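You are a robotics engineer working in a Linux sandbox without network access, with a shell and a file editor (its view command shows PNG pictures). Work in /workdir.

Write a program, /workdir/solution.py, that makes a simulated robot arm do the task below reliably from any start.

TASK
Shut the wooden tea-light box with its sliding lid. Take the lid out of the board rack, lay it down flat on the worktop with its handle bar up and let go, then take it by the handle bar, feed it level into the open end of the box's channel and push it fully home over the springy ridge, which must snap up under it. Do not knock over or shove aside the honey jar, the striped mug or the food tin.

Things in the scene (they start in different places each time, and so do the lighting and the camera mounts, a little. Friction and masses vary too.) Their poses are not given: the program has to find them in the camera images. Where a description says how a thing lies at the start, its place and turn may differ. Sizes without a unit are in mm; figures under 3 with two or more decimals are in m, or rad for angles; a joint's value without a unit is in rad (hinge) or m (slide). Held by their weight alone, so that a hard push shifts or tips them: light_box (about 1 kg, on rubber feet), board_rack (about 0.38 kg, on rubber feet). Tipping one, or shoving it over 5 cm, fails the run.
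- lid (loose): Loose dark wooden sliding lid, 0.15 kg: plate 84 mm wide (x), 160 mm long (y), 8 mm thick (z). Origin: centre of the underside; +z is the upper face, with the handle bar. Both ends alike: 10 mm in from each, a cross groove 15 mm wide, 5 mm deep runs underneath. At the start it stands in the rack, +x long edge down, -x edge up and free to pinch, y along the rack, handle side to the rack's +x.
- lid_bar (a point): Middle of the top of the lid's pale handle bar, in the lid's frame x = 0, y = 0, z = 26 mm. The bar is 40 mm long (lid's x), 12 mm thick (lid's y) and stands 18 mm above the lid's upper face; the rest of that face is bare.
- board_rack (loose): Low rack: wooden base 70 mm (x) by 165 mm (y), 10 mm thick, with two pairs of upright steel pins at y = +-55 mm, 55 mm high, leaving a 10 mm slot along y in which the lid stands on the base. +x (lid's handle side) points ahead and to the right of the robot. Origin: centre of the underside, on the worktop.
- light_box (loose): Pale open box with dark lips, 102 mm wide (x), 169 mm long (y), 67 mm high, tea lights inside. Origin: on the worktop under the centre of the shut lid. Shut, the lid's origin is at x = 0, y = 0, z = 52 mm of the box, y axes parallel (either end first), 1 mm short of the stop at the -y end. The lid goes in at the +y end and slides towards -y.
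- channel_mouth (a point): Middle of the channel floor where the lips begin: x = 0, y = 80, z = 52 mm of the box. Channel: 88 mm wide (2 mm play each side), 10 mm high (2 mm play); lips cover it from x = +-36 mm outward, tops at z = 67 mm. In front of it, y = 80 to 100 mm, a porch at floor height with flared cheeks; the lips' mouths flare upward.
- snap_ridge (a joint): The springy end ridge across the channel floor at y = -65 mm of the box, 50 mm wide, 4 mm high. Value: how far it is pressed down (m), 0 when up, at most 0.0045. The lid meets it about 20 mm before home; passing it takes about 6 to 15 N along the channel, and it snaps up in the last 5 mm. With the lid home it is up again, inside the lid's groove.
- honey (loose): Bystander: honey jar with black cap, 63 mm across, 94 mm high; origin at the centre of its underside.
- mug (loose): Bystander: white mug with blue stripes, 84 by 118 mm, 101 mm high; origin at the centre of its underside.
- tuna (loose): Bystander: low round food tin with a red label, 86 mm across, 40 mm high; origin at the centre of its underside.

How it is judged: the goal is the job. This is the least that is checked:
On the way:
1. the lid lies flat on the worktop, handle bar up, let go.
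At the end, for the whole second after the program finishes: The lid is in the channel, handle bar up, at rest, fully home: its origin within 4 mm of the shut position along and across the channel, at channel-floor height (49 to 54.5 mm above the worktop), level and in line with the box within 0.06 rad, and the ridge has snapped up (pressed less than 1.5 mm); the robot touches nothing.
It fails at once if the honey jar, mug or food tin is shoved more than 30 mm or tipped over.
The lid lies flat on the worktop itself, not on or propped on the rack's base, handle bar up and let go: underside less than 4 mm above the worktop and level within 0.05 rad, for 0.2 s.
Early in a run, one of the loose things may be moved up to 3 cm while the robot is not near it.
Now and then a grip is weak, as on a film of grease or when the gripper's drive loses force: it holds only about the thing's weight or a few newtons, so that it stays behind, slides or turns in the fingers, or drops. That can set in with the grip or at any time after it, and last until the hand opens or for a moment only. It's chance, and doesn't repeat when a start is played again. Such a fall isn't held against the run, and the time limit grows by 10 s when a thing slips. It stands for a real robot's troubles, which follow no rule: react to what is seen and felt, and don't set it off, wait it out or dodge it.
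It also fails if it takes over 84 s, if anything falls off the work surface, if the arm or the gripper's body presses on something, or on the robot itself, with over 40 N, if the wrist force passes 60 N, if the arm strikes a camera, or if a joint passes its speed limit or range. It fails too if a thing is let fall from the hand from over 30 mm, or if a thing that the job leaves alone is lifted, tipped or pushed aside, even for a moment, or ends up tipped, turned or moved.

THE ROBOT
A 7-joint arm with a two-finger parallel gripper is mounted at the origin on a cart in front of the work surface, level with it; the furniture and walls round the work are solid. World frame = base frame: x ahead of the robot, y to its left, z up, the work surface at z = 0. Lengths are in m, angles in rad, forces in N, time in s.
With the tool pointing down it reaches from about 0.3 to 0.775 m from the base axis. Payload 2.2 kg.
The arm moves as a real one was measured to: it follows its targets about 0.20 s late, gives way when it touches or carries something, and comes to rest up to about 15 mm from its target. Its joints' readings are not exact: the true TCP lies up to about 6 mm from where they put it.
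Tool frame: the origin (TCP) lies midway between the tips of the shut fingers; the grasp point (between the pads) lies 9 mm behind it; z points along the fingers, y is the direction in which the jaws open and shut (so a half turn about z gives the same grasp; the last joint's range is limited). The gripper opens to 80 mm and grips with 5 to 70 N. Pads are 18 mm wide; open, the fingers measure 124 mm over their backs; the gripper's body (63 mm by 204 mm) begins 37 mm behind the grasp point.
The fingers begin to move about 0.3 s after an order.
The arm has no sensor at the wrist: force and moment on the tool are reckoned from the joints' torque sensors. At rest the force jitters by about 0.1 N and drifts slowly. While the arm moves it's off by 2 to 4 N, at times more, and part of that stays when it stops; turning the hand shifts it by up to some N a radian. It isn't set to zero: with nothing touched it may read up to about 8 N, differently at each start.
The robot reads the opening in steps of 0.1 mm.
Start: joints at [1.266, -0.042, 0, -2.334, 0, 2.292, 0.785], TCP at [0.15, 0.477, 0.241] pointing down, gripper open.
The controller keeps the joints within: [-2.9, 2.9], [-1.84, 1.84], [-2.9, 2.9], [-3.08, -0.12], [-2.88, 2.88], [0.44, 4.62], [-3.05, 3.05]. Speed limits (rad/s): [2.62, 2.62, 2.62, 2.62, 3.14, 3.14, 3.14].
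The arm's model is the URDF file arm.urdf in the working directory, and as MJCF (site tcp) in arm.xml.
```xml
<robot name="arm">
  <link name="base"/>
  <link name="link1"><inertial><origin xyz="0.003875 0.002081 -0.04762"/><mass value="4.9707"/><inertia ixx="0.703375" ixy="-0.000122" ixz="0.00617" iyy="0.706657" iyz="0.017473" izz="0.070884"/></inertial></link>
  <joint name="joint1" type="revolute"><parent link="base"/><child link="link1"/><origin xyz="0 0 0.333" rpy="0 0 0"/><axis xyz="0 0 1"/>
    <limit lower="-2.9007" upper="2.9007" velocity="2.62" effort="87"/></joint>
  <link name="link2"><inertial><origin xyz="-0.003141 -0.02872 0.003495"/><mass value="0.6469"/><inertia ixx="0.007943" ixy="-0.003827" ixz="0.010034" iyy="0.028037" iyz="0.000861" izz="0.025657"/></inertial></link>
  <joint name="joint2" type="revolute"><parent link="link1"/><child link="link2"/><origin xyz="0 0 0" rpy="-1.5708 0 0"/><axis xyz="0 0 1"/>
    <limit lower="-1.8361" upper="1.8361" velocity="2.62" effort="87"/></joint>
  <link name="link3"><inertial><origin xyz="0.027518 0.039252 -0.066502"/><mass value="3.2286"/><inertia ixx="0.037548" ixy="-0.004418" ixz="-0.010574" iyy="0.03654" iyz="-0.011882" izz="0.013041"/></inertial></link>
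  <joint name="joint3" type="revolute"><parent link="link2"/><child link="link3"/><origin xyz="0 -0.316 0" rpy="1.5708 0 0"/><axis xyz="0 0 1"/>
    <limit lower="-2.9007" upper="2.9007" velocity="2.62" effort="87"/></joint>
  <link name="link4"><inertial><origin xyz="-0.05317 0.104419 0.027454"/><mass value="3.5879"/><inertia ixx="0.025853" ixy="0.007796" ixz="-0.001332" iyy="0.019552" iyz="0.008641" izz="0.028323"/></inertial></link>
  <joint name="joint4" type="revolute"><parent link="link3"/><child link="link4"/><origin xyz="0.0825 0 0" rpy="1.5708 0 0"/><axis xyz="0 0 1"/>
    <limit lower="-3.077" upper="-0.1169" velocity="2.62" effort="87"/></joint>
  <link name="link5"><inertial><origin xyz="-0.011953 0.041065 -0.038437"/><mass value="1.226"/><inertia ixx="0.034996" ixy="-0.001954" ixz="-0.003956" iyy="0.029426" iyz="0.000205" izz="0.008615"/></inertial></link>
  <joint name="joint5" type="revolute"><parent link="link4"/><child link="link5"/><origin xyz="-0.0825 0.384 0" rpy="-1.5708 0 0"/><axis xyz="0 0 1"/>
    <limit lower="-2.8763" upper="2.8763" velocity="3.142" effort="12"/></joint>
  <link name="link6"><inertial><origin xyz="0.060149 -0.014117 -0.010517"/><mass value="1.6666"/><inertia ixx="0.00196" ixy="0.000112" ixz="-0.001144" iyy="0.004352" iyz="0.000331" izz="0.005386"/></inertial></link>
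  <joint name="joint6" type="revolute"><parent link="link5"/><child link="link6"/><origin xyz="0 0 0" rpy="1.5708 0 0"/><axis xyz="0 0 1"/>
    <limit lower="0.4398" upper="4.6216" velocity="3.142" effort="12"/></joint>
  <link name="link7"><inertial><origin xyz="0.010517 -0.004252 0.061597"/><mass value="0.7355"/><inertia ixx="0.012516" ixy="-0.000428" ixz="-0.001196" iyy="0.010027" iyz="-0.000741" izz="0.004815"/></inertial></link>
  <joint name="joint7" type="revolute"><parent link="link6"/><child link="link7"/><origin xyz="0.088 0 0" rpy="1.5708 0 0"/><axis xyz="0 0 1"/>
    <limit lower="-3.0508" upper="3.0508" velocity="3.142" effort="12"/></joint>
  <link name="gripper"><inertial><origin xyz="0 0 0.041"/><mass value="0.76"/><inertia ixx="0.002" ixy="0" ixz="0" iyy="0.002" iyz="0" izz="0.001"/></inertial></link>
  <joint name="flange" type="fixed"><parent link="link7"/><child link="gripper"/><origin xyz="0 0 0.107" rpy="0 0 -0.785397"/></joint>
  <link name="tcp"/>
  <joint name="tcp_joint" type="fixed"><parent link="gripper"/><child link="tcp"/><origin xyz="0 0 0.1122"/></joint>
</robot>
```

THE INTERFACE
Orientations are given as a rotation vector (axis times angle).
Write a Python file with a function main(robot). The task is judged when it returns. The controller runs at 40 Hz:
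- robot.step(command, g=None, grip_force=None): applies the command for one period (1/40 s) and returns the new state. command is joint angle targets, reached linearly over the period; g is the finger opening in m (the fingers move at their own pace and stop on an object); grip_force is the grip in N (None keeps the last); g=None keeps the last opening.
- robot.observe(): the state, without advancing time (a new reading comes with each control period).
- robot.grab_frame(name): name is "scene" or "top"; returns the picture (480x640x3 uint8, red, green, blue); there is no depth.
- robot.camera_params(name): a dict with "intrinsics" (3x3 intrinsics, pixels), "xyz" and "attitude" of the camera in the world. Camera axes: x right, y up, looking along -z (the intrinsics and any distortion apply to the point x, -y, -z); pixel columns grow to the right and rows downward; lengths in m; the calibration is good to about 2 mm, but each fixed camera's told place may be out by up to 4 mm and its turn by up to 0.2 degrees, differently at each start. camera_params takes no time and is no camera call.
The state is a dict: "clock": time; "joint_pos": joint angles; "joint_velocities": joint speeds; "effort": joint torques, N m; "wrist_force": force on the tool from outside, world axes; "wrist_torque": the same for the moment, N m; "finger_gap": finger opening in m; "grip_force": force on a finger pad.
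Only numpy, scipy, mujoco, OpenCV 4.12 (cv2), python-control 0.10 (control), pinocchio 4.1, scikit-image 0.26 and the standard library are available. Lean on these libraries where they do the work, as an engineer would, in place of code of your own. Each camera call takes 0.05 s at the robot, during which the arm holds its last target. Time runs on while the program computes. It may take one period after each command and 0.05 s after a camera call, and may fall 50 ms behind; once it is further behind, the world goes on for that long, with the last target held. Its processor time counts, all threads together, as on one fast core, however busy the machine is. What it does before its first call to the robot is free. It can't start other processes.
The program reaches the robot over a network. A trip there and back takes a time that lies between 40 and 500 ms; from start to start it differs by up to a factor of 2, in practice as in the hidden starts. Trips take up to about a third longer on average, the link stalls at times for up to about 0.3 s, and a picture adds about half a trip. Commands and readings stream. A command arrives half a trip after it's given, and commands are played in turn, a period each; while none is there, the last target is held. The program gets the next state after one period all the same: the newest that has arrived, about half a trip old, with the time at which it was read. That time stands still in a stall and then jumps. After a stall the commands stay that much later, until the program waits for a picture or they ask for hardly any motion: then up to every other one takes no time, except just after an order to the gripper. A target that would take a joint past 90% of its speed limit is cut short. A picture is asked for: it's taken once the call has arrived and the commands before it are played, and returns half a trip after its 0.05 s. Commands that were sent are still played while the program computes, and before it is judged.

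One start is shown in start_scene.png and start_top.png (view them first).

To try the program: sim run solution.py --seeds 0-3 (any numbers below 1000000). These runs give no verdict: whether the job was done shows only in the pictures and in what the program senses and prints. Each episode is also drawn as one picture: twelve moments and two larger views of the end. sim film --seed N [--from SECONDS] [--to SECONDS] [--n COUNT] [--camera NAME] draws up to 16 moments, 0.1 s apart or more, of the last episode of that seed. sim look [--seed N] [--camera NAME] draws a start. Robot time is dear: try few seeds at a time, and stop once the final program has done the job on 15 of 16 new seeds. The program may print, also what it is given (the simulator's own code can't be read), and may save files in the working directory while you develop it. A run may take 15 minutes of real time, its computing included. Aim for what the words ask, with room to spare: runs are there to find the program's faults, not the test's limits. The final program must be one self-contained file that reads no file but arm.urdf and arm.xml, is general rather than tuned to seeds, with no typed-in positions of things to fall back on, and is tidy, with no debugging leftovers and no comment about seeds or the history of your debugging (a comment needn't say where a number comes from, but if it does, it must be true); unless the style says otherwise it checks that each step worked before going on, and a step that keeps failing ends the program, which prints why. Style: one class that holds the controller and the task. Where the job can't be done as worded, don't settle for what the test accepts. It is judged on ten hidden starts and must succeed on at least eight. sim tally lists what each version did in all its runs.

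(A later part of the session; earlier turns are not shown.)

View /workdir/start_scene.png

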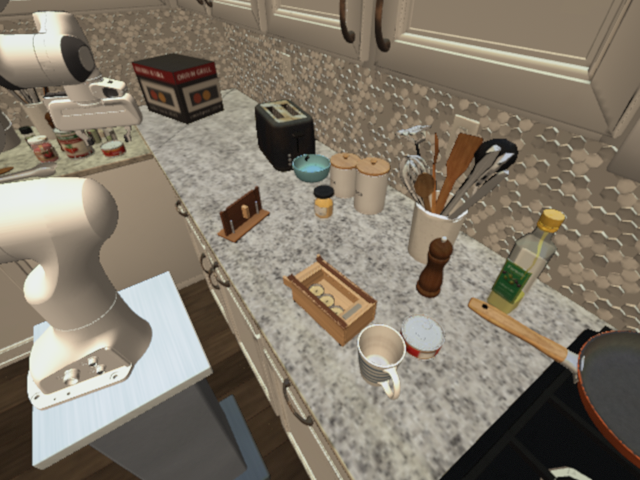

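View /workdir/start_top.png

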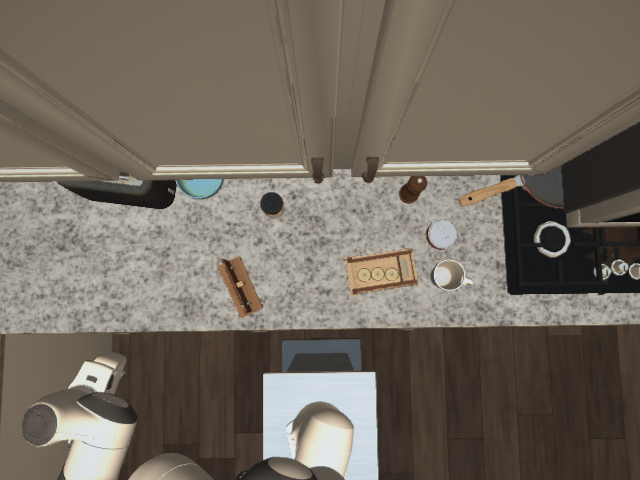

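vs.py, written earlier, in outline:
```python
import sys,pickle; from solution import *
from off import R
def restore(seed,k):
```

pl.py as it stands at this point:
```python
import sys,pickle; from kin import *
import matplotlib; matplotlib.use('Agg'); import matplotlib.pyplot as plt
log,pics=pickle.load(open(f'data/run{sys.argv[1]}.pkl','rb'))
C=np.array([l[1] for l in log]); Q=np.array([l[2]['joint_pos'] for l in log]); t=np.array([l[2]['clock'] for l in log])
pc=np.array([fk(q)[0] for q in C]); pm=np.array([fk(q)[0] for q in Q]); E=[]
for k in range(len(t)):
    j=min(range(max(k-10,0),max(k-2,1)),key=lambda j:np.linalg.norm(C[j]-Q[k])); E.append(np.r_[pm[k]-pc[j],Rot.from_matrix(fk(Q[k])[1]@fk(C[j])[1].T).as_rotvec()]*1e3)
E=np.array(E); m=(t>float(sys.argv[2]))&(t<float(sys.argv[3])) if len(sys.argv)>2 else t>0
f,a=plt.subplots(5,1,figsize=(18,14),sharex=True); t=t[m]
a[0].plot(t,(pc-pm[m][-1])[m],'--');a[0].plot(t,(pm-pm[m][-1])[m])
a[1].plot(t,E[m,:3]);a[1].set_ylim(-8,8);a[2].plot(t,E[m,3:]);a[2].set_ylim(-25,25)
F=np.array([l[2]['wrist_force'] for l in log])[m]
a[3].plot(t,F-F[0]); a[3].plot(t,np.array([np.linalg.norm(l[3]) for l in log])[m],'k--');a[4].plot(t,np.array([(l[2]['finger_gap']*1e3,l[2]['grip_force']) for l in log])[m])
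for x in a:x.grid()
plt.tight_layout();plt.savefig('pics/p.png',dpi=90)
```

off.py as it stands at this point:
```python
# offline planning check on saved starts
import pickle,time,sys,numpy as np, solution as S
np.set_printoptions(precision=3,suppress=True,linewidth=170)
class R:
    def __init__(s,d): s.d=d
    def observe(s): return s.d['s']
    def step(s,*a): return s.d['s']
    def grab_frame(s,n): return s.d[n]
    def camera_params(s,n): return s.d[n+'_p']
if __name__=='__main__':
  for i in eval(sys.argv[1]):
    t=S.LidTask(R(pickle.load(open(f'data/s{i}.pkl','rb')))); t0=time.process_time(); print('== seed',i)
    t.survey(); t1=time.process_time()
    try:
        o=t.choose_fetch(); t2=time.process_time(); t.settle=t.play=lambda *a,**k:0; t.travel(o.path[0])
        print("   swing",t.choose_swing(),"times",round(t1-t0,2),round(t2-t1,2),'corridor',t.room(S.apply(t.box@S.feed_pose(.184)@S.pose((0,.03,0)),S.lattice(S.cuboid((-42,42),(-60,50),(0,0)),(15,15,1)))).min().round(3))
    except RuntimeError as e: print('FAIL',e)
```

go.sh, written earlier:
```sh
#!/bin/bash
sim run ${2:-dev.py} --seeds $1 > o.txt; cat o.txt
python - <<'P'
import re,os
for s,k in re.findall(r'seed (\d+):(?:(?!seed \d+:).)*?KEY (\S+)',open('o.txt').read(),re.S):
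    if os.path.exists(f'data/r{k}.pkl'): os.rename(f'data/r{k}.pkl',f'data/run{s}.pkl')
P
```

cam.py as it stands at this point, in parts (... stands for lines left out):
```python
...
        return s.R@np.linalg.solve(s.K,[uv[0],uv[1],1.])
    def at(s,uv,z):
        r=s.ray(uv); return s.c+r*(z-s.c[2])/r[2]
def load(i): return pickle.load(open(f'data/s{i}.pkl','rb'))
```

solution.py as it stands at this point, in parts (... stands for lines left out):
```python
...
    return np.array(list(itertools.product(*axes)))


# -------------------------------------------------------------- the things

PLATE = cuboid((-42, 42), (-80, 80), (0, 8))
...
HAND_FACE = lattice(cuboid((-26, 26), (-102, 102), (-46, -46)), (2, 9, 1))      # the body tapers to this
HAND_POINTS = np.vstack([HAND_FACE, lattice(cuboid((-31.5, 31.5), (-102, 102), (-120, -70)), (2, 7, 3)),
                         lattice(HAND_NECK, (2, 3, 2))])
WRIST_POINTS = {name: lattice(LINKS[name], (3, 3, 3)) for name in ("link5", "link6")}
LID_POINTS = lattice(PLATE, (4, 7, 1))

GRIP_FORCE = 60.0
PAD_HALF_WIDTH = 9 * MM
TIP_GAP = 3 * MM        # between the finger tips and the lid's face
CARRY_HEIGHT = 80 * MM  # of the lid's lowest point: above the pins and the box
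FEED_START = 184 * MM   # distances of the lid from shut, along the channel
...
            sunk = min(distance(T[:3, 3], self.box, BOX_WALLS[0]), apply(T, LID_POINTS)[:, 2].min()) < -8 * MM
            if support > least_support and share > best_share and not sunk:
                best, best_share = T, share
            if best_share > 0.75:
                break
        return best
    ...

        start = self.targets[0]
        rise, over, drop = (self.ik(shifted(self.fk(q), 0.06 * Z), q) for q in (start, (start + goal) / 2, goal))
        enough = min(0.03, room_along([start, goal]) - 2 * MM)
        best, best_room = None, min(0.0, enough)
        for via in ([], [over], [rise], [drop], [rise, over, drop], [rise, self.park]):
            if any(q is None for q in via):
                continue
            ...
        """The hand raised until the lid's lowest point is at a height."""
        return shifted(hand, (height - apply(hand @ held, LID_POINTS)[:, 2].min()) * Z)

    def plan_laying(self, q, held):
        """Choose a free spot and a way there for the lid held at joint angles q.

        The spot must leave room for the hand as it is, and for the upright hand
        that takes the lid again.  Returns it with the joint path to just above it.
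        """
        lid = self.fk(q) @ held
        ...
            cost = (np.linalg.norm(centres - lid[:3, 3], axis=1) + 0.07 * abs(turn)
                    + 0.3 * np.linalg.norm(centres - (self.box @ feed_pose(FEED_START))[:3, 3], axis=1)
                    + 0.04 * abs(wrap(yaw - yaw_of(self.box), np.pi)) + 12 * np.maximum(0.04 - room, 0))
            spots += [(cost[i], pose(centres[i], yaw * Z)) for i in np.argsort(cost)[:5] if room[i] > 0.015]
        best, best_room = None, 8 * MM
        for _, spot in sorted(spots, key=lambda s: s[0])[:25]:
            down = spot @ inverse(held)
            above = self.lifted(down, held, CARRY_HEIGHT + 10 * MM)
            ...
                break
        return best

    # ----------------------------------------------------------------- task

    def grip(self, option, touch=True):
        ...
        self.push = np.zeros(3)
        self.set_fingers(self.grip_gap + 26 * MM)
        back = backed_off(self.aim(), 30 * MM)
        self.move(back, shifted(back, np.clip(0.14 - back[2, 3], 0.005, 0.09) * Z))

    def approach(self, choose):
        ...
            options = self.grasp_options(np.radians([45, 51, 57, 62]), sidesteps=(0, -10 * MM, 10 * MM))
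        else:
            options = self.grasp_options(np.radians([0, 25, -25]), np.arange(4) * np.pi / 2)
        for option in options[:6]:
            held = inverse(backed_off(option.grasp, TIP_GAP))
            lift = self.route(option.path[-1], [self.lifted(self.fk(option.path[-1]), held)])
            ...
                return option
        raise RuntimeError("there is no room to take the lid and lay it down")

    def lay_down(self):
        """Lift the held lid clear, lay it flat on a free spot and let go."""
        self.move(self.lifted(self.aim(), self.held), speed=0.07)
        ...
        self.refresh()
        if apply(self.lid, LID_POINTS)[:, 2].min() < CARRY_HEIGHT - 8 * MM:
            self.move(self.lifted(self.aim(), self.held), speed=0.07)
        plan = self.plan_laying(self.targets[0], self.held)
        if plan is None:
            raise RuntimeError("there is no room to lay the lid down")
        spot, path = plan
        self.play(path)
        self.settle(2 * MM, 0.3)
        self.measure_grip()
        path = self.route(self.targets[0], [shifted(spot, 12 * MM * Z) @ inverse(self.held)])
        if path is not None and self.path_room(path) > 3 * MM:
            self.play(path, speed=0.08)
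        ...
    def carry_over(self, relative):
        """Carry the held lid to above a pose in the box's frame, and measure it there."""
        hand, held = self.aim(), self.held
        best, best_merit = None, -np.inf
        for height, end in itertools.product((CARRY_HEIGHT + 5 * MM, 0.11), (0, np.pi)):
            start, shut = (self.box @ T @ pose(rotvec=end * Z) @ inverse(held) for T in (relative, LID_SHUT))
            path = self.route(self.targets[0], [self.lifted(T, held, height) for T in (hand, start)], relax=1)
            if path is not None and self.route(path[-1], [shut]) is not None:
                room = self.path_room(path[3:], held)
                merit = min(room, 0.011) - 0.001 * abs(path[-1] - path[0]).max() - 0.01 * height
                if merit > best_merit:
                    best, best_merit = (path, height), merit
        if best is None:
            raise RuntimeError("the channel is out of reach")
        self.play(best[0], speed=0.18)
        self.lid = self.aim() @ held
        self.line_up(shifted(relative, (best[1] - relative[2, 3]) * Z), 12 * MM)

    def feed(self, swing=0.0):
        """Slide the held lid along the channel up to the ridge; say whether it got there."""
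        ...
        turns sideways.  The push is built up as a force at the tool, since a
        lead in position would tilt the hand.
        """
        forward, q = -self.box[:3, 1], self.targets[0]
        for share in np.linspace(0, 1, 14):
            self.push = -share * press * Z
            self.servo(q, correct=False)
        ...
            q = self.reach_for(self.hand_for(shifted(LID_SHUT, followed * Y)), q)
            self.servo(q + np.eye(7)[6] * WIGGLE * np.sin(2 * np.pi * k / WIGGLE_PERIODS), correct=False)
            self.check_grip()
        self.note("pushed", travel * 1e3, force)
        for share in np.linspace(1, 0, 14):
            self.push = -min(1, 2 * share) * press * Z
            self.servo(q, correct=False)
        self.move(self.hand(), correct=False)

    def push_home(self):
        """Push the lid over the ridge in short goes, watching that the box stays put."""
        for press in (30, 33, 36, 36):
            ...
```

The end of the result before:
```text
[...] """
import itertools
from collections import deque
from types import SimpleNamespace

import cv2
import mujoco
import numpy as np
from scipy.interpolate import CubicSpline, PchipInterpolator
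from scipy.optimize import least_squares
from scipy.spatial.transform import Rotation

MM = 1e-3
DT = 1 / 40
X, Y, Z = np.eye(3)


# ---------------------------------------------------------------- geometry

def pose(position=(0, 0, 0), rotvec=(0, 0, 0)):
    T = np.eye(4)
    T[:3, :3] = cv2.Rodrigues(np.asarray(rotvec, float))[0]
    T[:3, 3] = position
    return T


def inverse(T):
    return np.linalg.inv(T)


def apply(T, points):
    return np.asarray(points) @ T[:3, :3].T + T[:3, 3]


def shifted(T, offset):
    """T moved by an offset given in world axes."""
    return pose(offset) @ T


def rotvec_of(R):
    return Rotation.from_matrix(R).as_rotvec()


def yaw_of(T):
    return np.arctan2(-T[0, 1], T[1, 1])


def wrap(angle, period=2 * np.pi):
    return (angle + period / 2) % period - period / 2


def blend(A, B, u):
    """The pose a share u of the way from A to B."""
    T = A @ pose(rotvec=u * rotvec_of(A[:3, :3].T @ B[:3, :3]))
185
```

```bash
cd /workdir; python - <<'E'
exec(open('ed.py').read())
rep('self.note("pushed", travel * 1e3, force)','self.note("pushed", travel * 1e3, force, (inverse(self.box) @ self.hand() @ self.held)[:3, 3] * 1e3)')
rep("if best_share > 0.75:","if best_share > 0.78:")
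save()
E
cat > f.sh <<'E'
grep -vE "lid guess|track rack|KEY|spot|travel room|track box \[ ?-?0\.[0-9]* +-?0\.[0-9 ]*\]" o.txt
E
./go.sh 5,7,18,19 >/dev/null; sh f.sh
```

```text
seed 5: ran (13.09 s, 1.24 s of it while the program computed)
  peaks (forces smoothed over 0.04 s; joint_speed as a share of its limit): {'wrist_N': 1.88, 'joint_speed': 0.49}
  printed:
    0.3 lid in box [-42.959 298.649  53.557] 1.581 -0.989
      0.3 s: the lid is to be laid flat
    0.3 fetch 0.021 [ 0.707  0.    -0.707] [ 0.083  0.35   0.15  -2.156  0.834  2.066  1.515]
    6.6 touch depth -4.814
    8.7 grip 11.616 60.026
    10.5 in hand [ 1.654 -3.041 -3.012] [0.007 0.372 0.062]
     10.5 s: there is no room to lay the lid down
    11.5 in hand [ 0.786  0.943 -0.999] [0.013 0.178 0.059]
    Traceback (most recent call last):
      File "/workdir/solution.py", line 1249, in run
        steps[state]()
        ~~~~~~~~~~~~^^
      File "/workdir/solution.py", line 1237, in <lambda>
        "to be laid flat": lambda: (self.grip(self.approach(self.choose_fetch)), self.lay_down()),
                                                                                 ~~~~~~~~~~~~~^^
      File "/workdir/solution.py", line 1036, in lay_down
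        raise RuntimeError("there is no room to lay the lid down")
    RuntimeError: there is no room to lay the lid down
    
    During handling of the above exception, another exception occurred:
    
    Traceback (most recent call last):
      File "/workdir/dev.py", line 12, in main
        try: t.run()
             ~~~~~^^
      File "/workdir/solution.py", line 1252, in run
        self.recover()
        ~~~~~~~~~~~~^^
      File "/workdir/solution.py", line 1229, in recover
        return self.lay_down()
               ~~~~~~~~~~~~~^^
      File "/workdir/solution.py", line 1036, in lay_down
        raise RuntimeError("there is no room to lay the lid down")
    RuntimeError: there is no room to lay the lid down
seed 7: ran (48.33 s, 1.32 s of it while the program computed)
  peaks (forces smoothed over 0.04 s; joint_speed as a share of its limit): {'wrist_N': 33.68, 'joint_speed': 0.48}
  printed:
    0.3 lid in box [-120.856  267.101   53.459] 1.58 -0.53
      0.3 s: the lid is to be laid flat
    0.3 fetch 0.026 [ 0.707  0.    -0.707] [ 0.177  0.356  0.123 -2.123  0.607  1.884  1.354]
    6.5 touch depth -5.309
    8.5 grip 11.616 59.912
    10.3 in hand [ 1.906  0.416 -3.522] [ 0.041 -0.025 -0.08 ]
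    15.7 in hand [-0.928 -6.161  7.717] [ 0.128 -0.952 -0.66 ]
    17.2 set down [566.449 300.773   2.705] [0.004 0.005 1.   ]
    19.9 lid in box [ 51.56  323.834   1.112] 0.005 0.064
     19.9 s: the lid is ready to feed
    24.4 touch depth -1.614
    26.6 grip 11.616 59.856
    29.3 in hand [-4.    -2.01  -5.807] [ 0.237 11.942 -0.665]
    29.3 line up 15.514 [ -3.339 182.504  78.37 ] [ 0.205 11.951 -0.682]
    30.8 in hand [ 0.211 -1.804  1.332] [-0.148 -0.013 -0.139]
    30.8 line up 2.62 [  1.358 181.803  87.14 ] [-0.079 -0.105 -0.327]
    32.7 in hand [ 0.498  0.236 -0.542] [-0.009 -0.276 -0.078]
    32.7 line up 0.816 [1.06000e-01 1.83967e+02 5.38960e+01] [-0.016 -0.26  -0.032]
    40.7 pushed 5.959 17.325 [ 0.306  5.959 52.165]
    41.9 track box [-0.072 -1.46 ] 133.0 1.0
    41.9 travel -3.894
    46.9 lid in box [-0.272 -2.46  51.878] 0.01 0.002
     46.9 s: the box is shut
seed 18: ran (42.4 s, 1.51 s of it while the program computed)
  peaks (forces smoothed over 0.04 s; joint_speed as a share of its limit): {'wrist_N': 31.81, 'joint_speed': 0.48}
  printed:
    0.2 lid in box [-174.269  458.291   52.69 ] 1.576 -0.684
      0.2 s: the lid is to be laid flat
    0.2 fetch 0.035 [ 0.707  0.    -0.707] [ 0.311  0.48   0.21  -1.963  0.784  2.067  1.614]
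    6.6 touch depth -2.447
    8.6 grip 11.616 60.06
    10.4 in hand [-0.479  0.154 -1.125] [-0.08  -0.467  0.152]
    15.6 in hand [ 3.605 -2.416  4.994] [-0.106 -1.105 -0.811]
    16.9 set down [505.229 239.967   0.961] [0.001 0.001 1.   ]
    19.6 lid in box [-58.82  307.184   0.665] 0.011 -0.099
     19.6 s: the lid is ready to feed
    24.1 touch depth -1.907
    25.7 grip 11.616 59.953
    28.2 in hand [-1.591  0.388 -2.184] [ 0.263  0.594 -0.523]
    28.2 line up 3.436 [-10.963 184.019  82.268] [ 0.231  0.523 -0.299]
    30.3 in hand [-0.057 -0.936  0.686] [ 0.193 -0.572 -0.269]
    30.3 line up 2.14 [ -9.107 182.426  55.874] [ 0.239 -0.587 -0.455]
    37.7 pushed 5.159 12.578 [-0.16   5.159 52.753]
    38.8 travel -3.866
    Traceback (most recent call last):
      File "/workdir/dev.py", line 12, in main
        try: t.run()
             ~~~~~^^
      File "/workdir/solution.py", line 1253, in run
        self.look_for_lid()
        ~~~~~~~~~~~~~~~~~^^
      File "/workdir/solution.py", line 797, in look_for_lid
        self.travel(self.park)
        ~~~~~~~~~~~^^^^^^^^^^^
      File "/workdir/solution.py", line 879, in travel
        raise RuntimeError("no free way for the arm")
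    RuntimeError: no free way for the arm
seed 19: ran (50.74 s, 1.57 s of it while the program computed)
  peaks (forces smoothed over 0.04 s; joint_speed as a share of its limit): {'wrist_N': 33.8, 'joint_speed': 0.45}
  printed:
    0.3 lid in box [-37.701 315.539  54.252] 1.574 -1.041
      0.3 s: the lid is to be laid flat
    0.3 fetch 0.022 [ 0.883  0.    -0.469] [ 0.092  0.256  0.171 -2.234  0.631  2.323 -1.372]
    8.3 touch depth -10.543
    10.4 grip 11.616 59.996
    12.2 in hand [ 5.207 -5.731 -1.765] [ 0.111 -0.835 -0.112]
    17.0 in hand [ 0.284 -3.09   4.2  ] [-0.964 -1.037 -0.683]
    18.3 set down [415.224 359.773   2.716] [0.001 0.002 1.   ]
    20.9 lid in box [-122.853  439.368    3.282] 0.003 -1.055
     20.9 s: the lid is ready to feed
    25.9 touch depth 0.603
    27.6 grip 11.616 59.992
    31.6 in hand [-6.061  1.694 -0.98 ] [ 0.403  0.92  -0.532]
    31.6 line up 6.284 [ -9.09  185.593  83.623] [ 0.448  0.884 -0.491]
    33.5 in hand [-0.21  -0.259  0.271] [ 0.056 -0.066 -0.227]
    33.5 line up 0.693 [ -3.384 183.731  55.043] [ 0.087  0.039 -0.252]
    41.4 pushed 5.844 15.047 [-0.602  5.844 52.997]
    42.5 travel -2.97
    49.3 lid in box [-0.196 -0.409 51.866] 0.007 -0.002
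     49.3 s: the box is shut
seed 5 drawn, picture: /workdir/pics/film_44_5.png
seed 7 drawn, picture: /workdir/pics/film_44_7.png
seed 18 drawn, picture: /workdir/pics/film_44_18.png
seed 19 drawn, picture: /workdir/pics/film_44_19.png
4 run
```

```bash
cd /workdir; cat > t3.py <<'E'
from vs import *
np.set_printoptions(precision=2,suppress=True,linewidth=170)
t,ims=restore(5,3); q=t.state['joint_pos']; held=t.held; lid=t.fk(q)@held
print(q)
import collections
for turn in np.arange(-2.1,2.2,.3):
  row=''
  for y in np.arange(.05,.6,.04):
    c=collections.Counter()
    for x in np.arange(.33,.6,.04):
        spot=pose((x,y,0),(yaw_of(lid)+turn)*Z); down=spot@inverse(held)
        if t.room(np.vstack([apply(spot,LID_POINTS),apply(down,HAND_POINTS),apply(spot@bar_grasp(0,0),HAND_FACE)])).min()<.015: continue
        a=t.route(q,[t.lifted(down,held,.09)],relax=2)
        d=None if a is None else t.route(a[-1],[down])
        c['k' if d is None else 'r' if min(t.path_room(a,held)+.01,t.path_room(d,held))<.012 else 'O']+=1
    row+='%-9s'%''.join(k*v for k,v in c.items())
  print('%5.2f'%(yaw_of(lid)+turn),row)
E
OMP_NUM_THREADS=1 python t3.py; python pl.py 7 36 43
```

View /workdir/pics/p.png

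```text
[ 0.1   0.4   0.17 -2.16  0.87  2.13  1.49]
-3.18                                                                         k        kk       kkkk     kkkk     kkkk     kkkk     
-2.88                                                                         k        kkkk     kkkk     kkkk     kkkk     kkkk     
-2.58                                                                         kk       kkkk     kkkk     kkkk     kkkk     kkkk     
-2.28                                                                         k        kkk      kkkk     kkkk     kkkk     kkkk     
-1.98                                                                         k        kkk      kkkk     kkkk     kkkkk    kkkkk    
-1.68                                                                         kk       kkkkk    kkkkk    kkkkk    kkkkk    kkkkk    
-1.38                                                                k        kkk      kkkkk    kkkkk    kkkkk    kkkkk    kkkkk    
-1.08          k                                                     kk       kkkk     kkkkk    kkkkk    kkkkk    kkkkk    kkkkkk   
-0.78          k                                                     k        kkk      kkkkk    kkkkk    kkkkkr   kkkkkr   kkkkkr   
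-0.48 k        k                                                     k        kk       kkkk     kkkkkr   kkkkrr   kkkkrr   kkkrrr   
-0.18 k        k                                                              k        kkk      kkkrrr   kkkrrrr  kkrrrrr  krrrrrr  
 0.12 k        k        k                                                     r        rrr      rrrrrrr  rrrrrr   rrrrrr   rrrrrr   
 0.42          k        k        k                                            rr       rrrr     rrrrrr   rrrrrr   rrrrrr   rrrrrr   
 0.72                            k                                            k        rrr      rrrrrr   rrrrrr   rrrrr    rrrrrr   
 1.02                                                                         k        krr      krrrr    krrrr    rrrrr    rrrrr
```

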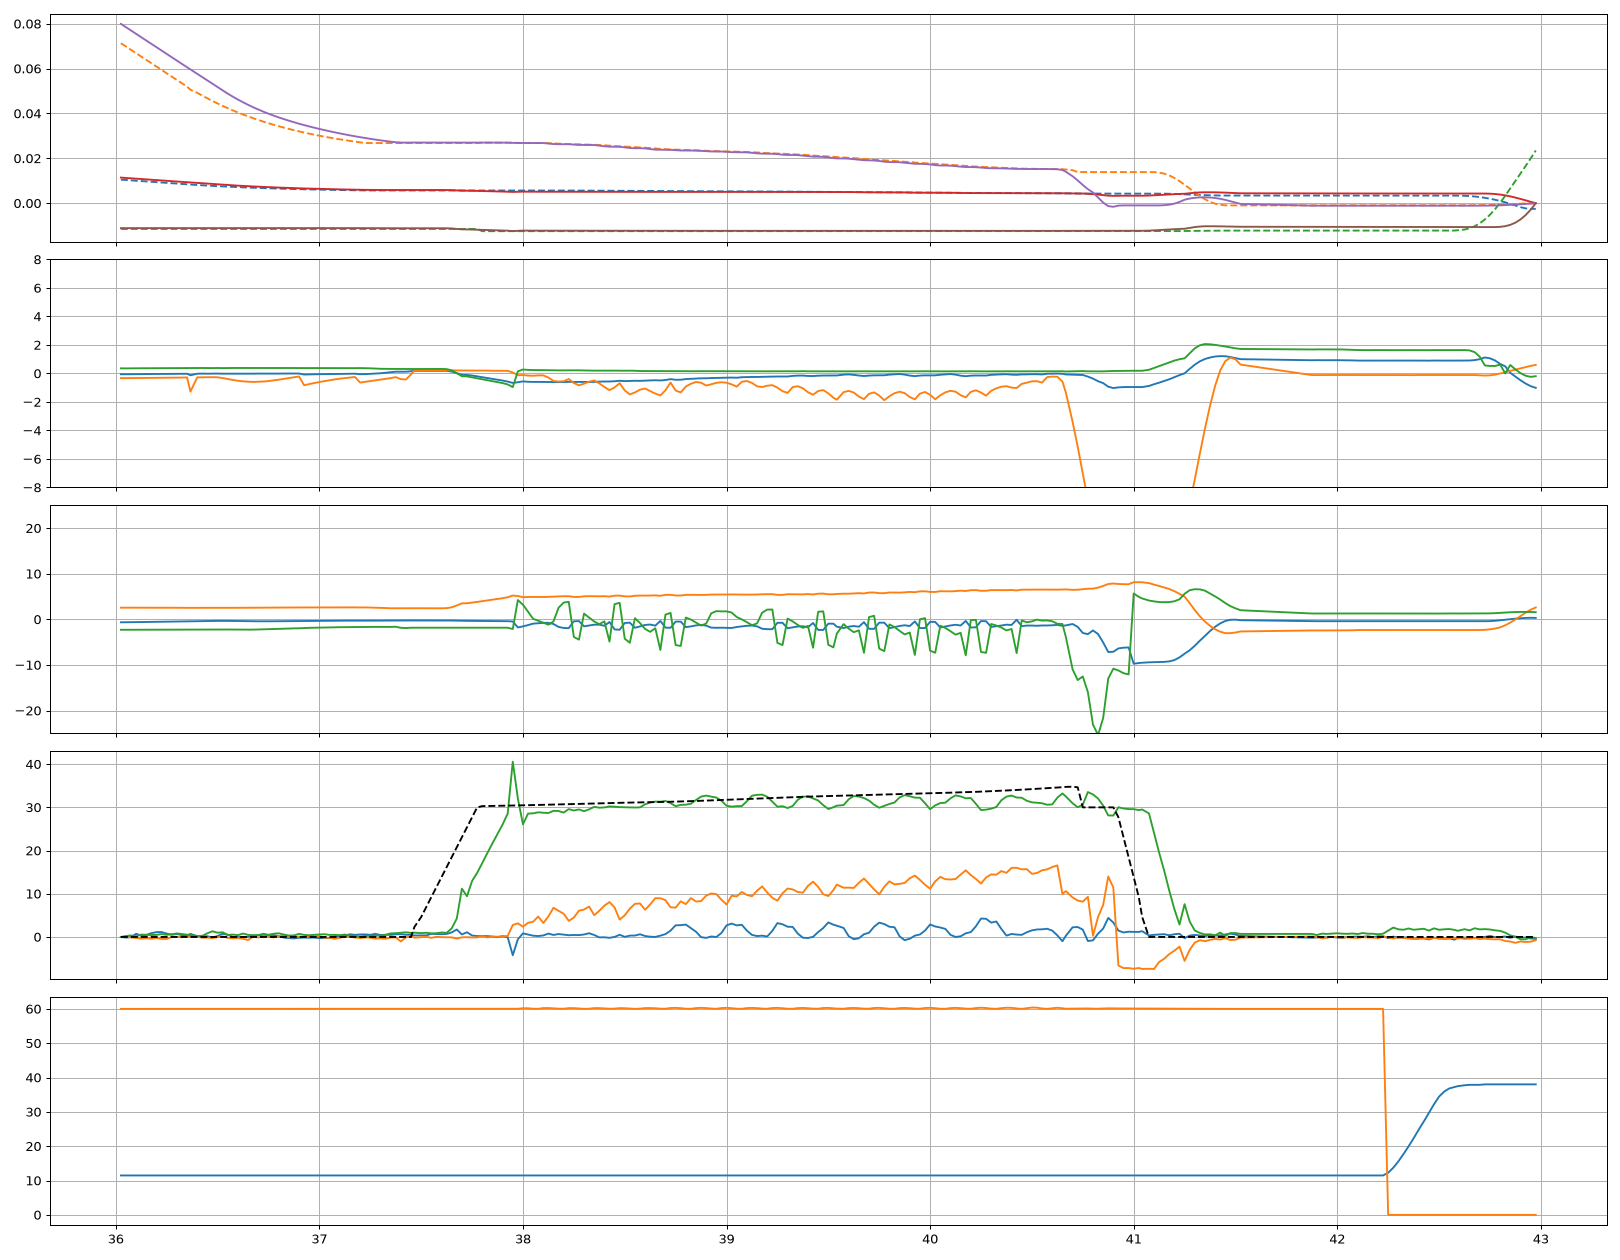

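```bash
cd /workdir; python - <<'E'
exec(open('ed.py').read())
rep('''# -------------------------------------------------------------- the things''','''def ring(centre, axis, radius):
    """Points on a circle about a coordinate axis, from sizes in mm."""
    angles = np.arange(8)[:, None] * np.pi / 4
    return (centre + radius * (np.cos(angles) * np.roll(axis, 1) + np.sin(angles) * np.roll(axis, 2))) * MM


# -------------------------------------------------------------- the things''')
rep('''WRIST_POINTS = {name: lattice(LINKS[name], (3, 3, 3)) for name in ("link5", "link6")}''','''WRIST_POINTS = {
    "link5": np.vstack([ring((0, 60, 0), Y, 52), ring((0, 125, 0), Y, 48),
                        ring((0, 70, -100), Z, 55), ring((0, 25, -200), Z, 68)]),
    "link6": np.vstack([ring((0, 0, -44), Z, 50), ring((0, 0, 20), Z, 52),
                        ring((88, 82, 0), Y, 46), ring((88, -50, 0), Y, 48)]),
}''')
between("        best, best_room = None, 8 * MM\n","    # ----------------------------------------------------------------- task",'''        best = None
        for _, spot in sorted(spots, key=lambda s: s[0])[:patience]:
            down = spot @ inverse(held)
            across = self.route(q, [self.lifted(down, held, CARRY_HEIGHT + 10 * MM)], relax=2)
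            descent = None if across is None else self.route(across[-1], [shifted(down, 25 * MM * Z)])
            landing = None if descent is None else self.route(descent[-1], [down])
            if landing is None:
                continue
            path = np.vstack([across, descent[1:]])
            room = min(self.path_room(across, held) + 10 * MM, self.path_room([*descent, *landing], held))
            slack = np.minimum(landing - JOINT_LOW, JOINT_HIGH - landing).min()
            merit = min(room, 20 * MM, 10 * MM + 0.07 * slack)
            if room > 6 * MM and (best is None or merit > best.merit):
                best = SimpleNamespace(spot=spot, path=path, merit=merit)
                self.note("spot", spot[:2, 3], yaw_of(spot), room, merit, descent[-1])
                if merit > 17 * MM:
                    break
        return best

''')
rep("def plan_laying(self, q, held):","def plan_laying(self, q, held, patience):")
rep("np.argsort(cost)[:5] if room[i] > 0.015]","np.argsort(cost)[:18:2] if room[i] > 0.012]")
rep("Returns it with the joint path to just above it.","Up to `patience` spots are tried; the plan's\n        joint path ends just above the chosen one.")
between("        for option in options[:6]","    def lay_down(",'''        best, best_merit = None, -np.inf
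        for option in options[:6]:
            if option.merit + 17 * MM < best_merit:
                break
            held = inverse(backed_off(option.grasp, TIP_GAP))
            lift = self.route(option.path[-1], [self.lifted(self.fk(option.path[-1]), held)])
            plan = None if lift is None else self.plan_laying(lift[-1], held, patience=25)
            if plan is not None and option.merit + plan.merit > best_merit:
                best, best_merit = option, option.merit + plan.merit
        if best is None:
            raise RuntimeError("there is no room to take the lid and lay it down")
        self.note("fetch", best.room, best_merit, best.grasp[:3, 2], best.path[0])
        return best

''')
rep("plan = self.plan_laying(self.targets[0], self.held)","plan = self.plan_laying(self.targets[0], self.held, patience=100)")
rep('''        spot, path = plan
        self.play(path)''','''        self.play(plan.path, speed=0.3)''')
rep("[shifted(spot, 12 * MM * Z)","[shifted(plan.spot, 12 * MM * Z)")
rep('''        enough = min(0.03, room_along([start, goal]) - 2 * MM)''','''        inward = -self.fk(start)[:3, 3] * [1, 1, 0]
        tuck = self.ik(shifted(self.fk(start), 0.2 * inward + 0.02 * Z), start)
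        enough = min(0.025, room_along([start, goal]) - 2 * MM)''')
rep("([], [over], [rise], [drop], [rise, over, drop], [rise, self.park])","([], [over], [tuck], [rise], [drop], [rise, over, drop], [tuck, drop], [rise, self.park])")
rep("np.clip(0.14 - back[2, 3], 0.005, 0.09)","np.clip(0.13 - back[2, 3], 0.005, 0.09)")
between("        forward, q = -self.box[:3, 1], self.targets[0]\n","    def push_home(",'''        forward, followed = -self.box[:3, 1], self.lid_travel()

        def bear(force, down, turn=0.0):
            nonlocal followed
            followed += 0.3 * (self.lid_travel() - followed)
            self.push = force * forward - down * Z
            hand = self.hand_for(shifted(LID_SHUT, followed * Y) @ pose(rotvec=turn * Z))
            self.servo(self.reach_for(hand, self.targets[0]), correct=False)
            self.check_grip()

        self.move(self.hand_for(shifted(LID_SHUT, followed * Y)), correct=False)
        for share in np.linspace(0, 1, 14):
            bear(0, share * press)
        recent = deque([followed] * 9, 9)
        force = 4.0
        for k in range(round(7 / DT)):
            travel = self.lid_travel()
            if self.fresh:
                recent.append(travel)
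                speed = (recent[0] - travel) / (8 * DT)
                if travel < until or travel < 1 * MM and speed < 2 * MM and force > 7 and k > 16:
                    break
                force = np.clip(force + DT * np.interp(speed, (0.002, 0.008, 0.025), (5.5, 0, -25)), 3, 24)
            bear(force, press, WIGGLE * np.sin(2 * np.pi * k / WIGGLE_PERIODS))
        self.note("pushed", travel * 1e3, force, (inverse(self.box) @ self.hand() @ self.held)[:3, 3] * 1e3)
        for share in np.minimum(np.linspace(2, 0, 20), 1):
            bear(3 * share, share * press)
        self.hold(0.15, correct=False)

''')
save()
E
cat > t4.py <<'E'
from off import *; from solution import *; import io,contextlib
from multiprocessing import Pool
def one(i):
    rng=np.random.default_rng(i); out=[]
    for rep in range(3):
        t=S.LidTask(R(pickle.load(open(f'data/s{i}.pkl','rb')))); t.note=lambda *a:0; t.survey(); t.settle=lambda *a,**k:0
        def play(p,*a,**k): t.targets.appendleft(p[-1]); t.state=dict(t.state,joint_pos=p[-1]); rooms.append(round(float(t.path_room(p))*1e3))
        t.play=play; rooms=[]
        if rep:
            a=rng.uniform(0,6.3); d=.03*np.array([np.cos(a),np.sin(a),0]); k=rng.integers(3)
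            if k==0: t.honey=t.honey+d
            if k==1: t.box=shifted(t.box,d)
            if k==2: t.rack=shifted(t.rack,d); t.lid=shifted(t.lid,d)
        try:
            t0=time.process_time(); o=t.choose_fetch(); c1=time.process_time()-t0; t.travel(o.path[0]); play(o.path)
            t.held=inverse(backed_off(o.grasp,TIP_GAP))@pose(rng.normal(0,.004,3),rng.normal(0,.01,3)); t.move(t.lifted(t.aim(),t.held))
            t0=time.process_time(); p=t.plan_laying(t.targets[0],t.held,100); c2=time.process_time()-t0
            if p is None: raise RuntimeError('no lay')
            play(p.path); t.move(p.spot@inverse(t.held)); t.lid=p.spot; t.set_fingers=lambda x:0; t.let_go(); 
            q=t.targets[0]; t.travel(t.park); t.targets.appendleft(q)
            o2=t.choose_upright(); t.travel(o2.path[0]); play(o2.path); t.held=inverse(backed_off(o2.grasp,TIP_GAP)); sw=t.choose_swing()
            t.line_up=lambda r,tol:t.move(t.hand_for(r)); t.carry_over(feed_pose(FEED_START,sw)); t.line_up(feed_pose(FEED_START,sw),0); cor=t.room(apply(t.aim()@t.held,lattice(PLATE,(9,17,1))),with_box=False).min()
            t.move(t.hand_for(LID_SHUT)); t.lid=t.aim()@t.held; t.let_go(); t.travel(t.park)
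            out.append(f'{i} cpu {c1:.1f} {c2:.1f} tilt {np.degrees(np.arcsin(o.grasp[0,2])):.0f} merit {p.merit*1e3:.0f} dq {abs(np.diff(p.path,axis=0)).max(1).sum():.1f} swing {sw:.2f} cor {cor*1e3:.0f} {rooms}')
        except RuntimeError as e: out.append(f'{i} FAIL {e} {rooms}')
    return '\n'.join(out)
with Pool(4) as p: print('\n'.join(p.map(one,range(32))))
E
OMP_NUM_THREADS=1 OPENBLAS_NUM_THREADS=1 python t4.py
```

```text
0 cpu 0.2 0.1 tilt 45 merit 20 dq 2.9 swing 0.00 cor 110 [22, 22, 34, 47, 43, 28, 28, 28, 54, 54, 69, 39, 8, 8, 75]
0 FAIL a straight move is out of reach [29, 29, 34, 51, 44]
0 cpu 0.3 0.1 tilt 45 merit 20 dq 2.9 swing 0.00 cor 110 [22, 22, 34, 32, 21, 15, 58, 45, 40, 40, 69, 39, 8, 8, 75]
1 cpu 0.2 0.2 tilt 45 merit 18 dq 2.8 swing 0.00 cor 53 [35, 9, 10, 41, 42, 42, 67, 67, 60, 60, 69, 39, 31, 31, 55]
1 cpu 0.2 0.2 tilt 45 merit 20 dq 2.8 swing 0.00 cor 53 [35, 17, 17, 49, 45, 45, 77, 68, 61, 61, 69, 39, 31, 31, 55]
1 cpu 0.2 0.2 tilt 45 merit 20 dq 2.8 swing 0.00 cor 26 [35, 9, 10, 41, 46, 46, 74, 68, 60, 60, 69, 39, 36, 36, 30]
2 cpu 0.3 0.1 tilt 57 merit 20 dq 2.2 swing 0.00 cor 48 [18, 23, 26, 26, 24, 24, 67, 56, 47, 47, 67, 39, 36, 36, 57]
2 FAIL there is no room to take the lid and lay it down []
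2 cpu 0.3 0.1 tilt 57 merit 20 dq 2.1 swing 0.00 cor 68 [18, 23, 26, 26, 28, 28, 65, 56, 47, 47, 69, 39, 36, 36, 57]
3 FAIL a straight move is out of reach [31, 31, 34, 49, 39]
3 cpu 0.2 0.1 tilt 45 merit 20 dq 2.6 swing 0.00 cor 132 [31, 31, 34, 58, 44, 44, 44, 44, 66, 66, 69, 39, 26, 26, 65]
3 cpu 0.2 0.1 tilt 45 merit 20 dq 2.1 swing 0.00 cor 132 [31, 31, 34, 52, 40, 37, 73, 67, 60, 60, 69, 39, 26, 26, 65]
4 cpu 0.2 0.1 tilt 45 merit 19 dq 2.9 swing 0.00 cor 149 [20, 20, 34, 34, 39, 36, 45, 46, 42, 42, 69, 39, 16, 16, 64]
4 cpu 0.2 0.1 tilt 45 merit 20 dq 2.5 swing 0.00 cor 127 [20, 20, 34, 34, 37, 37, 52, 55, 58, 58, 69, 39, 12, 12, 55]
4 cpu 0.2 0.1 tilt 45 merit 20 dq 2.7 swing 0.00 cor 157 [20, 20, 34, 34, 41, 41, 53, 45, 41, 41, 69, 39, 16, 16, 64]
5 cpu 0.2 0.1 tilt 45 merit 18 dq 2.5 swing 0.00 cor 37 [32, 21, 21, 59, 46, 46, 88, 66, 55, 55, 69, 39, 36, 36, 37]
5 cpu 0.4 0.1 tilt 62 merit 20 dq 2.0 swing 0.00 cor 37 [32, 28, 28, 54, 29, 29, 127, 76, 69, 69, 69, 39, 36, 36, 38]
5 cpu 0.2 0.1 tilt 45 merit 20 dq 2.5 swing 0.00 cor 37 [32, 32, 35, 62, 50, 50, 97, 67, 55, 55, 69, 39, 36, 36, 37]
6 cpu 0.2 0.1 tilt 45 merit 20 dq 2.2 swing 0.00 cor 74 [53, 35, 35, 43, 40, 40, 71, 68, 57, 57, 69, 39, 22, 22, 58]
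6 cpu 0.2 0.1 tilt 45 merit 20 dq 2.6 swing 0.00 cor 94 [53, 35, 35, 49, 42, 39, 29, 57, 64, 64, 69, 39, 8, 8, 67]
6 cpu 0.2 0.1 tilt 45 merit 20 dq 2.5 swing 0.00 cor 104 [53, 35, 35, 50, 38, 38, 49, 69, 69, 69, 69, 39, 22, 22, 58]
7 cpu 0.2 0.1 tilt 45 merit 20 dq 1.8 swing 0.00 cor 54 [48, 26, 26, 38, 23, 23, 95, 59, 43, 43, 69, 39, 36, 36, 35]
7 cpu 0.2 0.1 tilt 45 merit 20 dq 1.8 swing 0.00 cor 24 [48, 35, 35, 35, 22, 22, 91, 59, 46, 43, 43, 39, 36, 34, 34]
7 cpu 0.2 0.1 tilt 45 merit 20 dq 2.0 swing 0.00 cor 54 [65, 35, 35, 42, 20, 20, 74, 35, 35, 35, 69, 39, 36, 36, 35]
8 cpu 0.3 0.1 tilt 45 merit 20 dq 2.2 swing 0.00 cor 44 [62, 35, 35, 46, 34, 29, 93, 74, 63, 63, 69, 39, 36, 36, 27]
8 cpu 0.3 0.1 tilt 45 merit 20 dq 2.0 swing 0.00 cor 60 [62, 35, 35, 47, 33, 31, 80, 59, 54, 54, 69, 39, 36, 36, 49]
8 cpu 0.3 0.1 tilt 45 merit 20 dq 2.0 swing 0.00 cor 34 [62, 35, 35, 49, 32, 32, 78, 61, 54, 54, 69, 39, 36, 36, 36]
9 cpu 0.2 0.1 tilt 45 merit 20 dq 1.9 swing 0.00 cor 80 [67, 36, 36, 37, 28, 28, 80, 55, 45, 45, 68, 39, 11, 11, 32]
9 cpu 0.3 0.1 tilt 45 merit 20 dq 2.1 swing 0.00 cor 80 [55, 36, 36, 46, 34, 29, 89, 49, 49, 49, 68, 39, 11, 11, 34]
9 cpu 0.3 0.1 tilt 45 merit 20 dq 2.3 swing 0.00 cor 80 [52, 36, 36, 60, 37, 37, 83, 68, 55, 55, 68, 39, 11, 11, 34]
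10 cpu 0.2 0.1 tilt 45 merit 20 dq 2.1 swing 0.00 cor 57 [51, 30, 30, 47, 34, 34, 64, 55, 45, 45, 68, 39, 31, 31, 47]
10 FAIL a straight move is out of reach [51, 30, 30, 42, 42]
10 cpu 0.2 0.1 tilt 57 merit 20 dq 2.7 swing 0.00 cor 57 [37, 25, 25, 53, 31, 31, 81, 74, 52, 52, 68, 39, 31, 31, 47]
11 cpu 0.2 0.1 tilt 45 merit 20 dq 2.3 swing 0.00 cor 41 [60, 35, 35, 65, 40, 40, 66, 50, 43, 43, 69, 39, 36, 36, 53]
11 cpu 0.2 0.1 tilt 45 merit 20 dq 2.3 swing 0.00 cor 16 [60, 35, 35, 55, 39, 39, 63, 51, 43, 43, 58, 37, 36, 36, 35]
11 cpu 0.2 0.1 tilt 45 merit 20 dq 2.4 swing 0.00 cor 56 [60, 35, 35, 67, 46, 46, 66, 62, 50, 50, 69, 39, 36, 36, 53]
12 FAIL a straight move is out of reach [72, 35, 35, 36, 33]
12 FAIL a straight move is out of reach [72, 35, 35, 35, 38]
12 FAIL a straight move is out of reach [72, 35, 35, 33, 32]
13 cpu 0.2 0.1 tilt 45 merit 20 dq 3.1 swing 0.00 cor 120 [37, 36, 36, 53, 40, 35, 46, 42, 43, 43, 68, 39, 9, 9, 43]
13 cpu 0.2 0.1 tilt 45 merit 20 dq 2.1 swing 0.00 cor 120 [48, 36, 36, 44, 42, 39, 67, 56, 46, 46, 68, 39, 9, 9, 43]
13 cpu 0.2 0.1 tilt 45 merit 20 dq 2.2 swing 0.00 cor 110 [37, 36, 36, 56, 46, 46, 70, 62, 54, 54, 68, 39, 9, 9, 43]
14 cpu 0.2 0.1 tilt 45 merit 20 dq 2.3 swing 0.00 cor 104 [54, 35, 35, 67, 49, 49, 57, 57, 55, 55, 68, 39, 8, 8, 29]
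14 cpu 0.2 0.1 tilt 45 merit 20 dq 2.3 swing 0.00 cor 88 [54, 35, 35, 54, 29, 29, 60, 61, 60, 60, 68, 39, 8, 8, 29]
14 cpu 0.2 0.1 tilt 45 merit 20 dq 2.6 swing 0.00 cor 104 [69, 35, 35, 48, 39, 39, 41, 41, 68, 68, 68, 39, 8, 8, 29]
15 cpu 0.2 0.1 tilt 45 merit 17 dq 3.1 swing 0.00 cor 28 [53, 34, 34, 49, 43, 43, 92, 55, 55, 55, 59, 39, 36, 36, 50]
15 cpu 0.2 0.1 tilt 45 merit 17 dq 3.1 swing 0.00 cor 10 [56, 20, 20, 40, 42, 42, 79, 54, 55, 43, 43, 19, 19, 36, 50]
15 cpu 0.3 0.1 tilt 45 merit 20 dq 2.3 swing 0.00 cor 28 [65, 37, 37, 63, 38, 38, 146, 98, 69, 54, 59, 39, 36, 36, 50]
16 cpu 0.4 0.1 tilt 45 merit 20 dq 2.0 swing 0.00 cor 29 [28, 24, 34, 56, 40, 40, 150, 90, 69, 54, 66, 39, 36, 34, 34]
16 cpu 0.3 0.1 tilt 45 merit 20 dq 2.0 swing 0.00 cor 52 [28, 28, 35, 52, 51, 51, 151, 90, 69, 67, 68, 39, 36, 34, 34]
16 cpu 0.2 0.1 tilt 51 merit 20 dq 2.0 swing 0.00 cor 29 [21, 21, 27, 42, 38, 38, 147, 88, 69, 66, 66, 39, 36, 34, 34]
17 cpu 0.2 0.1 tilt 45 merit 20 dq 3.0 swing 0.00 cor 41 [36, 36, 36, 47, 47, 32, 32, 32, 69, 62, 62, 39, 8, 8, 30]
17 cpu 0.2 0.2 tilt 45 merit 20 dq 2.4 swing 0.00 cor 11 [36, 36, 36, 51, 53, 42, 42, 42, 61, 43, 43, 21, 8, 8, 30]
17 cpu 0.2 0.1 tilt 45 merit 20 dq 1.9 swing 0.00 cor 41 [23, 23, 34, 39, 31, 21, 96, 78, 67, 43, 43, 39, 8, 8, 34]
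18 cpu 0.2 0.1 tilt 45 merit 20 dq 2.2 swing 0.08 cor 13 [49, 35, 35, 57, 41, 40, 56, 81, 69, 56, 56, 34, 34, 34, 31]
18 cpu 0.2 0.1 tilt 45 merit 20 dq 2.3 swing 0.08 cor 13 [57, 35, 35, 60, 48, 48, 65, 55, 48, 48, 56, 34, 34, 34, 31]
18 cpu 0.2 0.1 tilt 45 merit 20 dq 2.1 swing 0.12 cor -11 [49, 35, 35, 50, 42, 42, 72, 61, 49, 43, 43, 18, 18, 34, 25]
19 cpu 0.3 0.1 tilt 62 merit 20 dq 2.1 swing 0.00 cor 12 [34, 22, 25, 53, 28, 28, 132, 74, 69, 49, 56, 33, 33, 36, 28]
19 cpu 0.2 0.1 tilt 51 merit 20 dq 2.1 swing 0.00 cor 23 [31, 26, 26, 50, 43, 43, 147, 94, 69, 52, 62, 39, 36, 36, 28]
19 cpu 0.3 0.1 tilt 62 merit 20 dq 2.1 swing 0.00 cor 14 [34, 22, 25, 52, 34, 34, 138, 77, 69, 49, 56, 34, 34, 36, 25]
20 cpu 0.2 0.1 tilt 45 merit 20 dq 2.8 swing 0.00 cor 114 [64, 36, 36, 51, 40, 33, 55, 53, 69, 69, 69, 39, 9, 9, 49]
20 cpu 0.2 0.1 tilt 45 merit 20 dq 2.7 swing 0.00 cor 84 [64, 36, 36, 50, 40, 35, 60, 59, 66, 66, 68, 39, 20, 20, 36]
20 cpu 0.2 0.1 tilt 45 merit 20 dq 2.4 swing 0.00 cor 114 [47, 36, 36, 56, 43, 41, 74, 76, 69, 68, 69, 39, 9, 9, 49]
21 cpu 0.2 0.1 tilt 45 merit 20 dq 1.8 swing 0.00 cor 25 [30, 27, 27, 52, 41, 41, 65, 59, 52, 52, 54, 30, 8, 8, 34]
21 cpu 0.2 0.1 tilt 45 merit 20 dq 2.2 swing 0.00 cor 25 [49, 37, 37, 56, 40, 40, 64, 57, 45, 45, 54, 30, 8, 8, 34]
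21 cpu 0.2 0.1 tilt 45 merit 20 dq 1.9 swing 0.00 cor 30 [30, 30, 37, 48, 39, 39, 68, 60, 52, 52, 63, 39, 8, 8, 34]
22 cpu 0.2 0.2 tilt 51 merit 20 dq 2.9 swing 0.00 cor 62 [31, 27, 28, 45, 21, 21, 80, 69, 55, 55, 69, 39, 9, 9, 35]
22 cpu 0.3 0.1 tilt 45 merit 20 dq 2.4 swing 0.00 cor 78 [25, 24, 33, 50, 41, 34, 51, 54, 69, 69, 69, 39, 9, 9, 35]
22 cpu 0.3 0.2 tilt 45 merit 20 dq 2.9 swing 0.00 cor 62 [24, 24, 35, 49, 52, 52, 74, 69, 57, 57, 69, 39, 9, 9, 35]
23 cpu 0.2 0.1 tilt 45 merit 20 dq 2.1 swing 0.00 cor 117 [64, 35, 35, 46, 40, 35, 73, 81, 69, 68, 69, 39, 35, 35, 66]
23 cpu 0.2 0.1 tilt 45 merit 20 dq 2.1 swing 0.00 cor 143 [64, 35, 35, 44, 38, 33, 68, 83, 69, 68, 69, 39, 35, 35, 66]
23 cpu 0.2 0.1 tilt 45 merit 20 dq 2.2 swing 0.00 cor 131 [64, 35, 35, 68, 47, 47, 73, 81, 66, 66, 69, 39, 35, 35, 66]
24 FAIL a straight move is out of reach [98, 36, 36, 48, 41]
24 cpu 0.2 0.2 tilt 45 merit 20 dq 2.9 swing 0.00 cor 133 [98, 36, 36, 64, 50, 50, 37, 53, 69, 69, 69, 39, 8, 8, 75]
24 FAIL a straight move is out of reach [98, 36, 36, 46, 40]
25 cpu 0.4 0.1 tilt 57 merit 20 dq 2.7 swing 0.00 cor 16 [19, 19, 19, 19, 35, 35, 35, 38, 53, 43, 43, 18, 18, 22, 31]
25 cpu 0.4 0.1 tilt 57 merit 20 dq 1.7 swing 0.00 cor 12 [19, 19, 19, 19, 36, 36, 142, 86, 69, 43, 43, 18, 18, 28, 25]
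25 FAIL there is no room to take the lid and lay it down []
26 cpu 0.2 0.1 tilt 45 merit 20 dq 2.9 swing 0.00 cor 184 [55, 35, 35, 56, 39, 39, 40, 50, 69, 69, 69, 39, 24, 24, 78]
26 FAIL a straight move is out of reach [65, 35, 35, 30, 30]
26 cpu 0.2 0.1 tilt 45 merit 20 dq 3.1 swing 0.00 cor 184 [55, 35, 35, 49, 36, 36, 43, 43, 64, 64, 69, 39, 24, 24, 78]
27 cpu 0.2 0.1 tilt 45 merit 20 dq 2.4 swing 0.00 cor 86 [34, 34, 35, 53, 40, 40, 61, 42, 48, 48, 69, 39, 36, 36, 49]
27 cpu 0.3 0.1 tilt 45 merit 20 dq 1.9 swing 0.00 cor 88 [21, 21, 35, 43, 32, 26, 91, 82, 69, 68, 69, 39, 36, 36, 49]
27 cpu 0.2 0.1 tilt 45 merit 20 dq 2.4 swing 0.00 cor 86 [34, 34, 35, 52, 44, 40, 58, 41, 40, 40, 69, 39, 36, 36, 49]
28 cpu 0.2 0.1 tilt 45 merit 19 dq 2.2 swing 0.00 cor 20 [73, 35, 35, 59, 46, 46, 74, 94, 69, 60, 60, 39, 33, 33, 35]
28 cpu 0.3 0.1 tilt 45 merit 20 dq 2.3 swing 0.00 cor 45 [73, 35, 35, 66, 41, 41, 68, 89, 69, 68, 68, 39, 33, 33, 35]
28 cpu 0.2 0.1 tilt 45 merit 17 dq 2.3 swing 0.00 cor 20 [57, 35, 35, 67, 42, 42, 68, 92, 69, 60, 60, 39, 33, 33, 35]
29 cpu 0.2 0.1 tilt 45 merit 20 dq 2.2 swing 0.00 cor 74 [62, 36, 36, 49, 43, 38, 69, 78, 67, 67, 68, 39, 8, 8, 37]
29 cpu 0.2 0.1 tilt 45 merit 20 dq 2.2 swing 0.00 cor 78 [62, 36, 36, 49, 42, 38, 75, 50, 41, 41, 68, 39, 8, 8, 37]
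29 cpu 0.2 0.1 tilt 45 merit 20 dq 2.2 swing 0.00 cor 104 [62, 36, 36, 47, 41, 38, 66, 79, 67, 67, 69, 39, 8, 8, 48]
30 cpu 0.2 0.1 tilt 45 merit 20 dq 2.4 swing 0.00 cor 22 [65, 36, 36, 66, 49, 49, 64, 75, 69, 62, 62, 39, 36, 34, 26]
30 cpu 0.2 0.1 tilt 45 merit 20 dq 2.2 swing 0.00 cor 22 [72, 36, 36, 70, 45, 45, 78, 93, 69, 62, 62, 39, 36, 34, 26]
30 cpu 0.2 0.1 tilt 45 merit 20 dq 2.2 swing 0.00 cor -7 [65, 36, 36, 63, 38, 38, 62, 86, 69, 43, 43, 20, 18, 32, 26]
31 cpu 0.2 0.1 tilt 45 merit 18 dq 2.5 swing 0.00 cor 25 [33, 33, 36, 58, 42, 42, 86, 69, 62, 62, 63, 39, 36, 34, 29]
31 cpu 0.2 0.5 tilt 45 merit 15 dq 1.9 swing 0.00 cor 25 [21, 21, 34, 44, 38, 38, 145, 99, 69, 63, 63, 39, 36, 34, 29]
31 cpu 0.2 0.1 tilt 51 merit 18 dq 2.4 swing 0.12 cor 11 [39, 29, 29, 50, 26, 26, 73, 67, 53, 53, 55, 32, 32, 34, 29]
```

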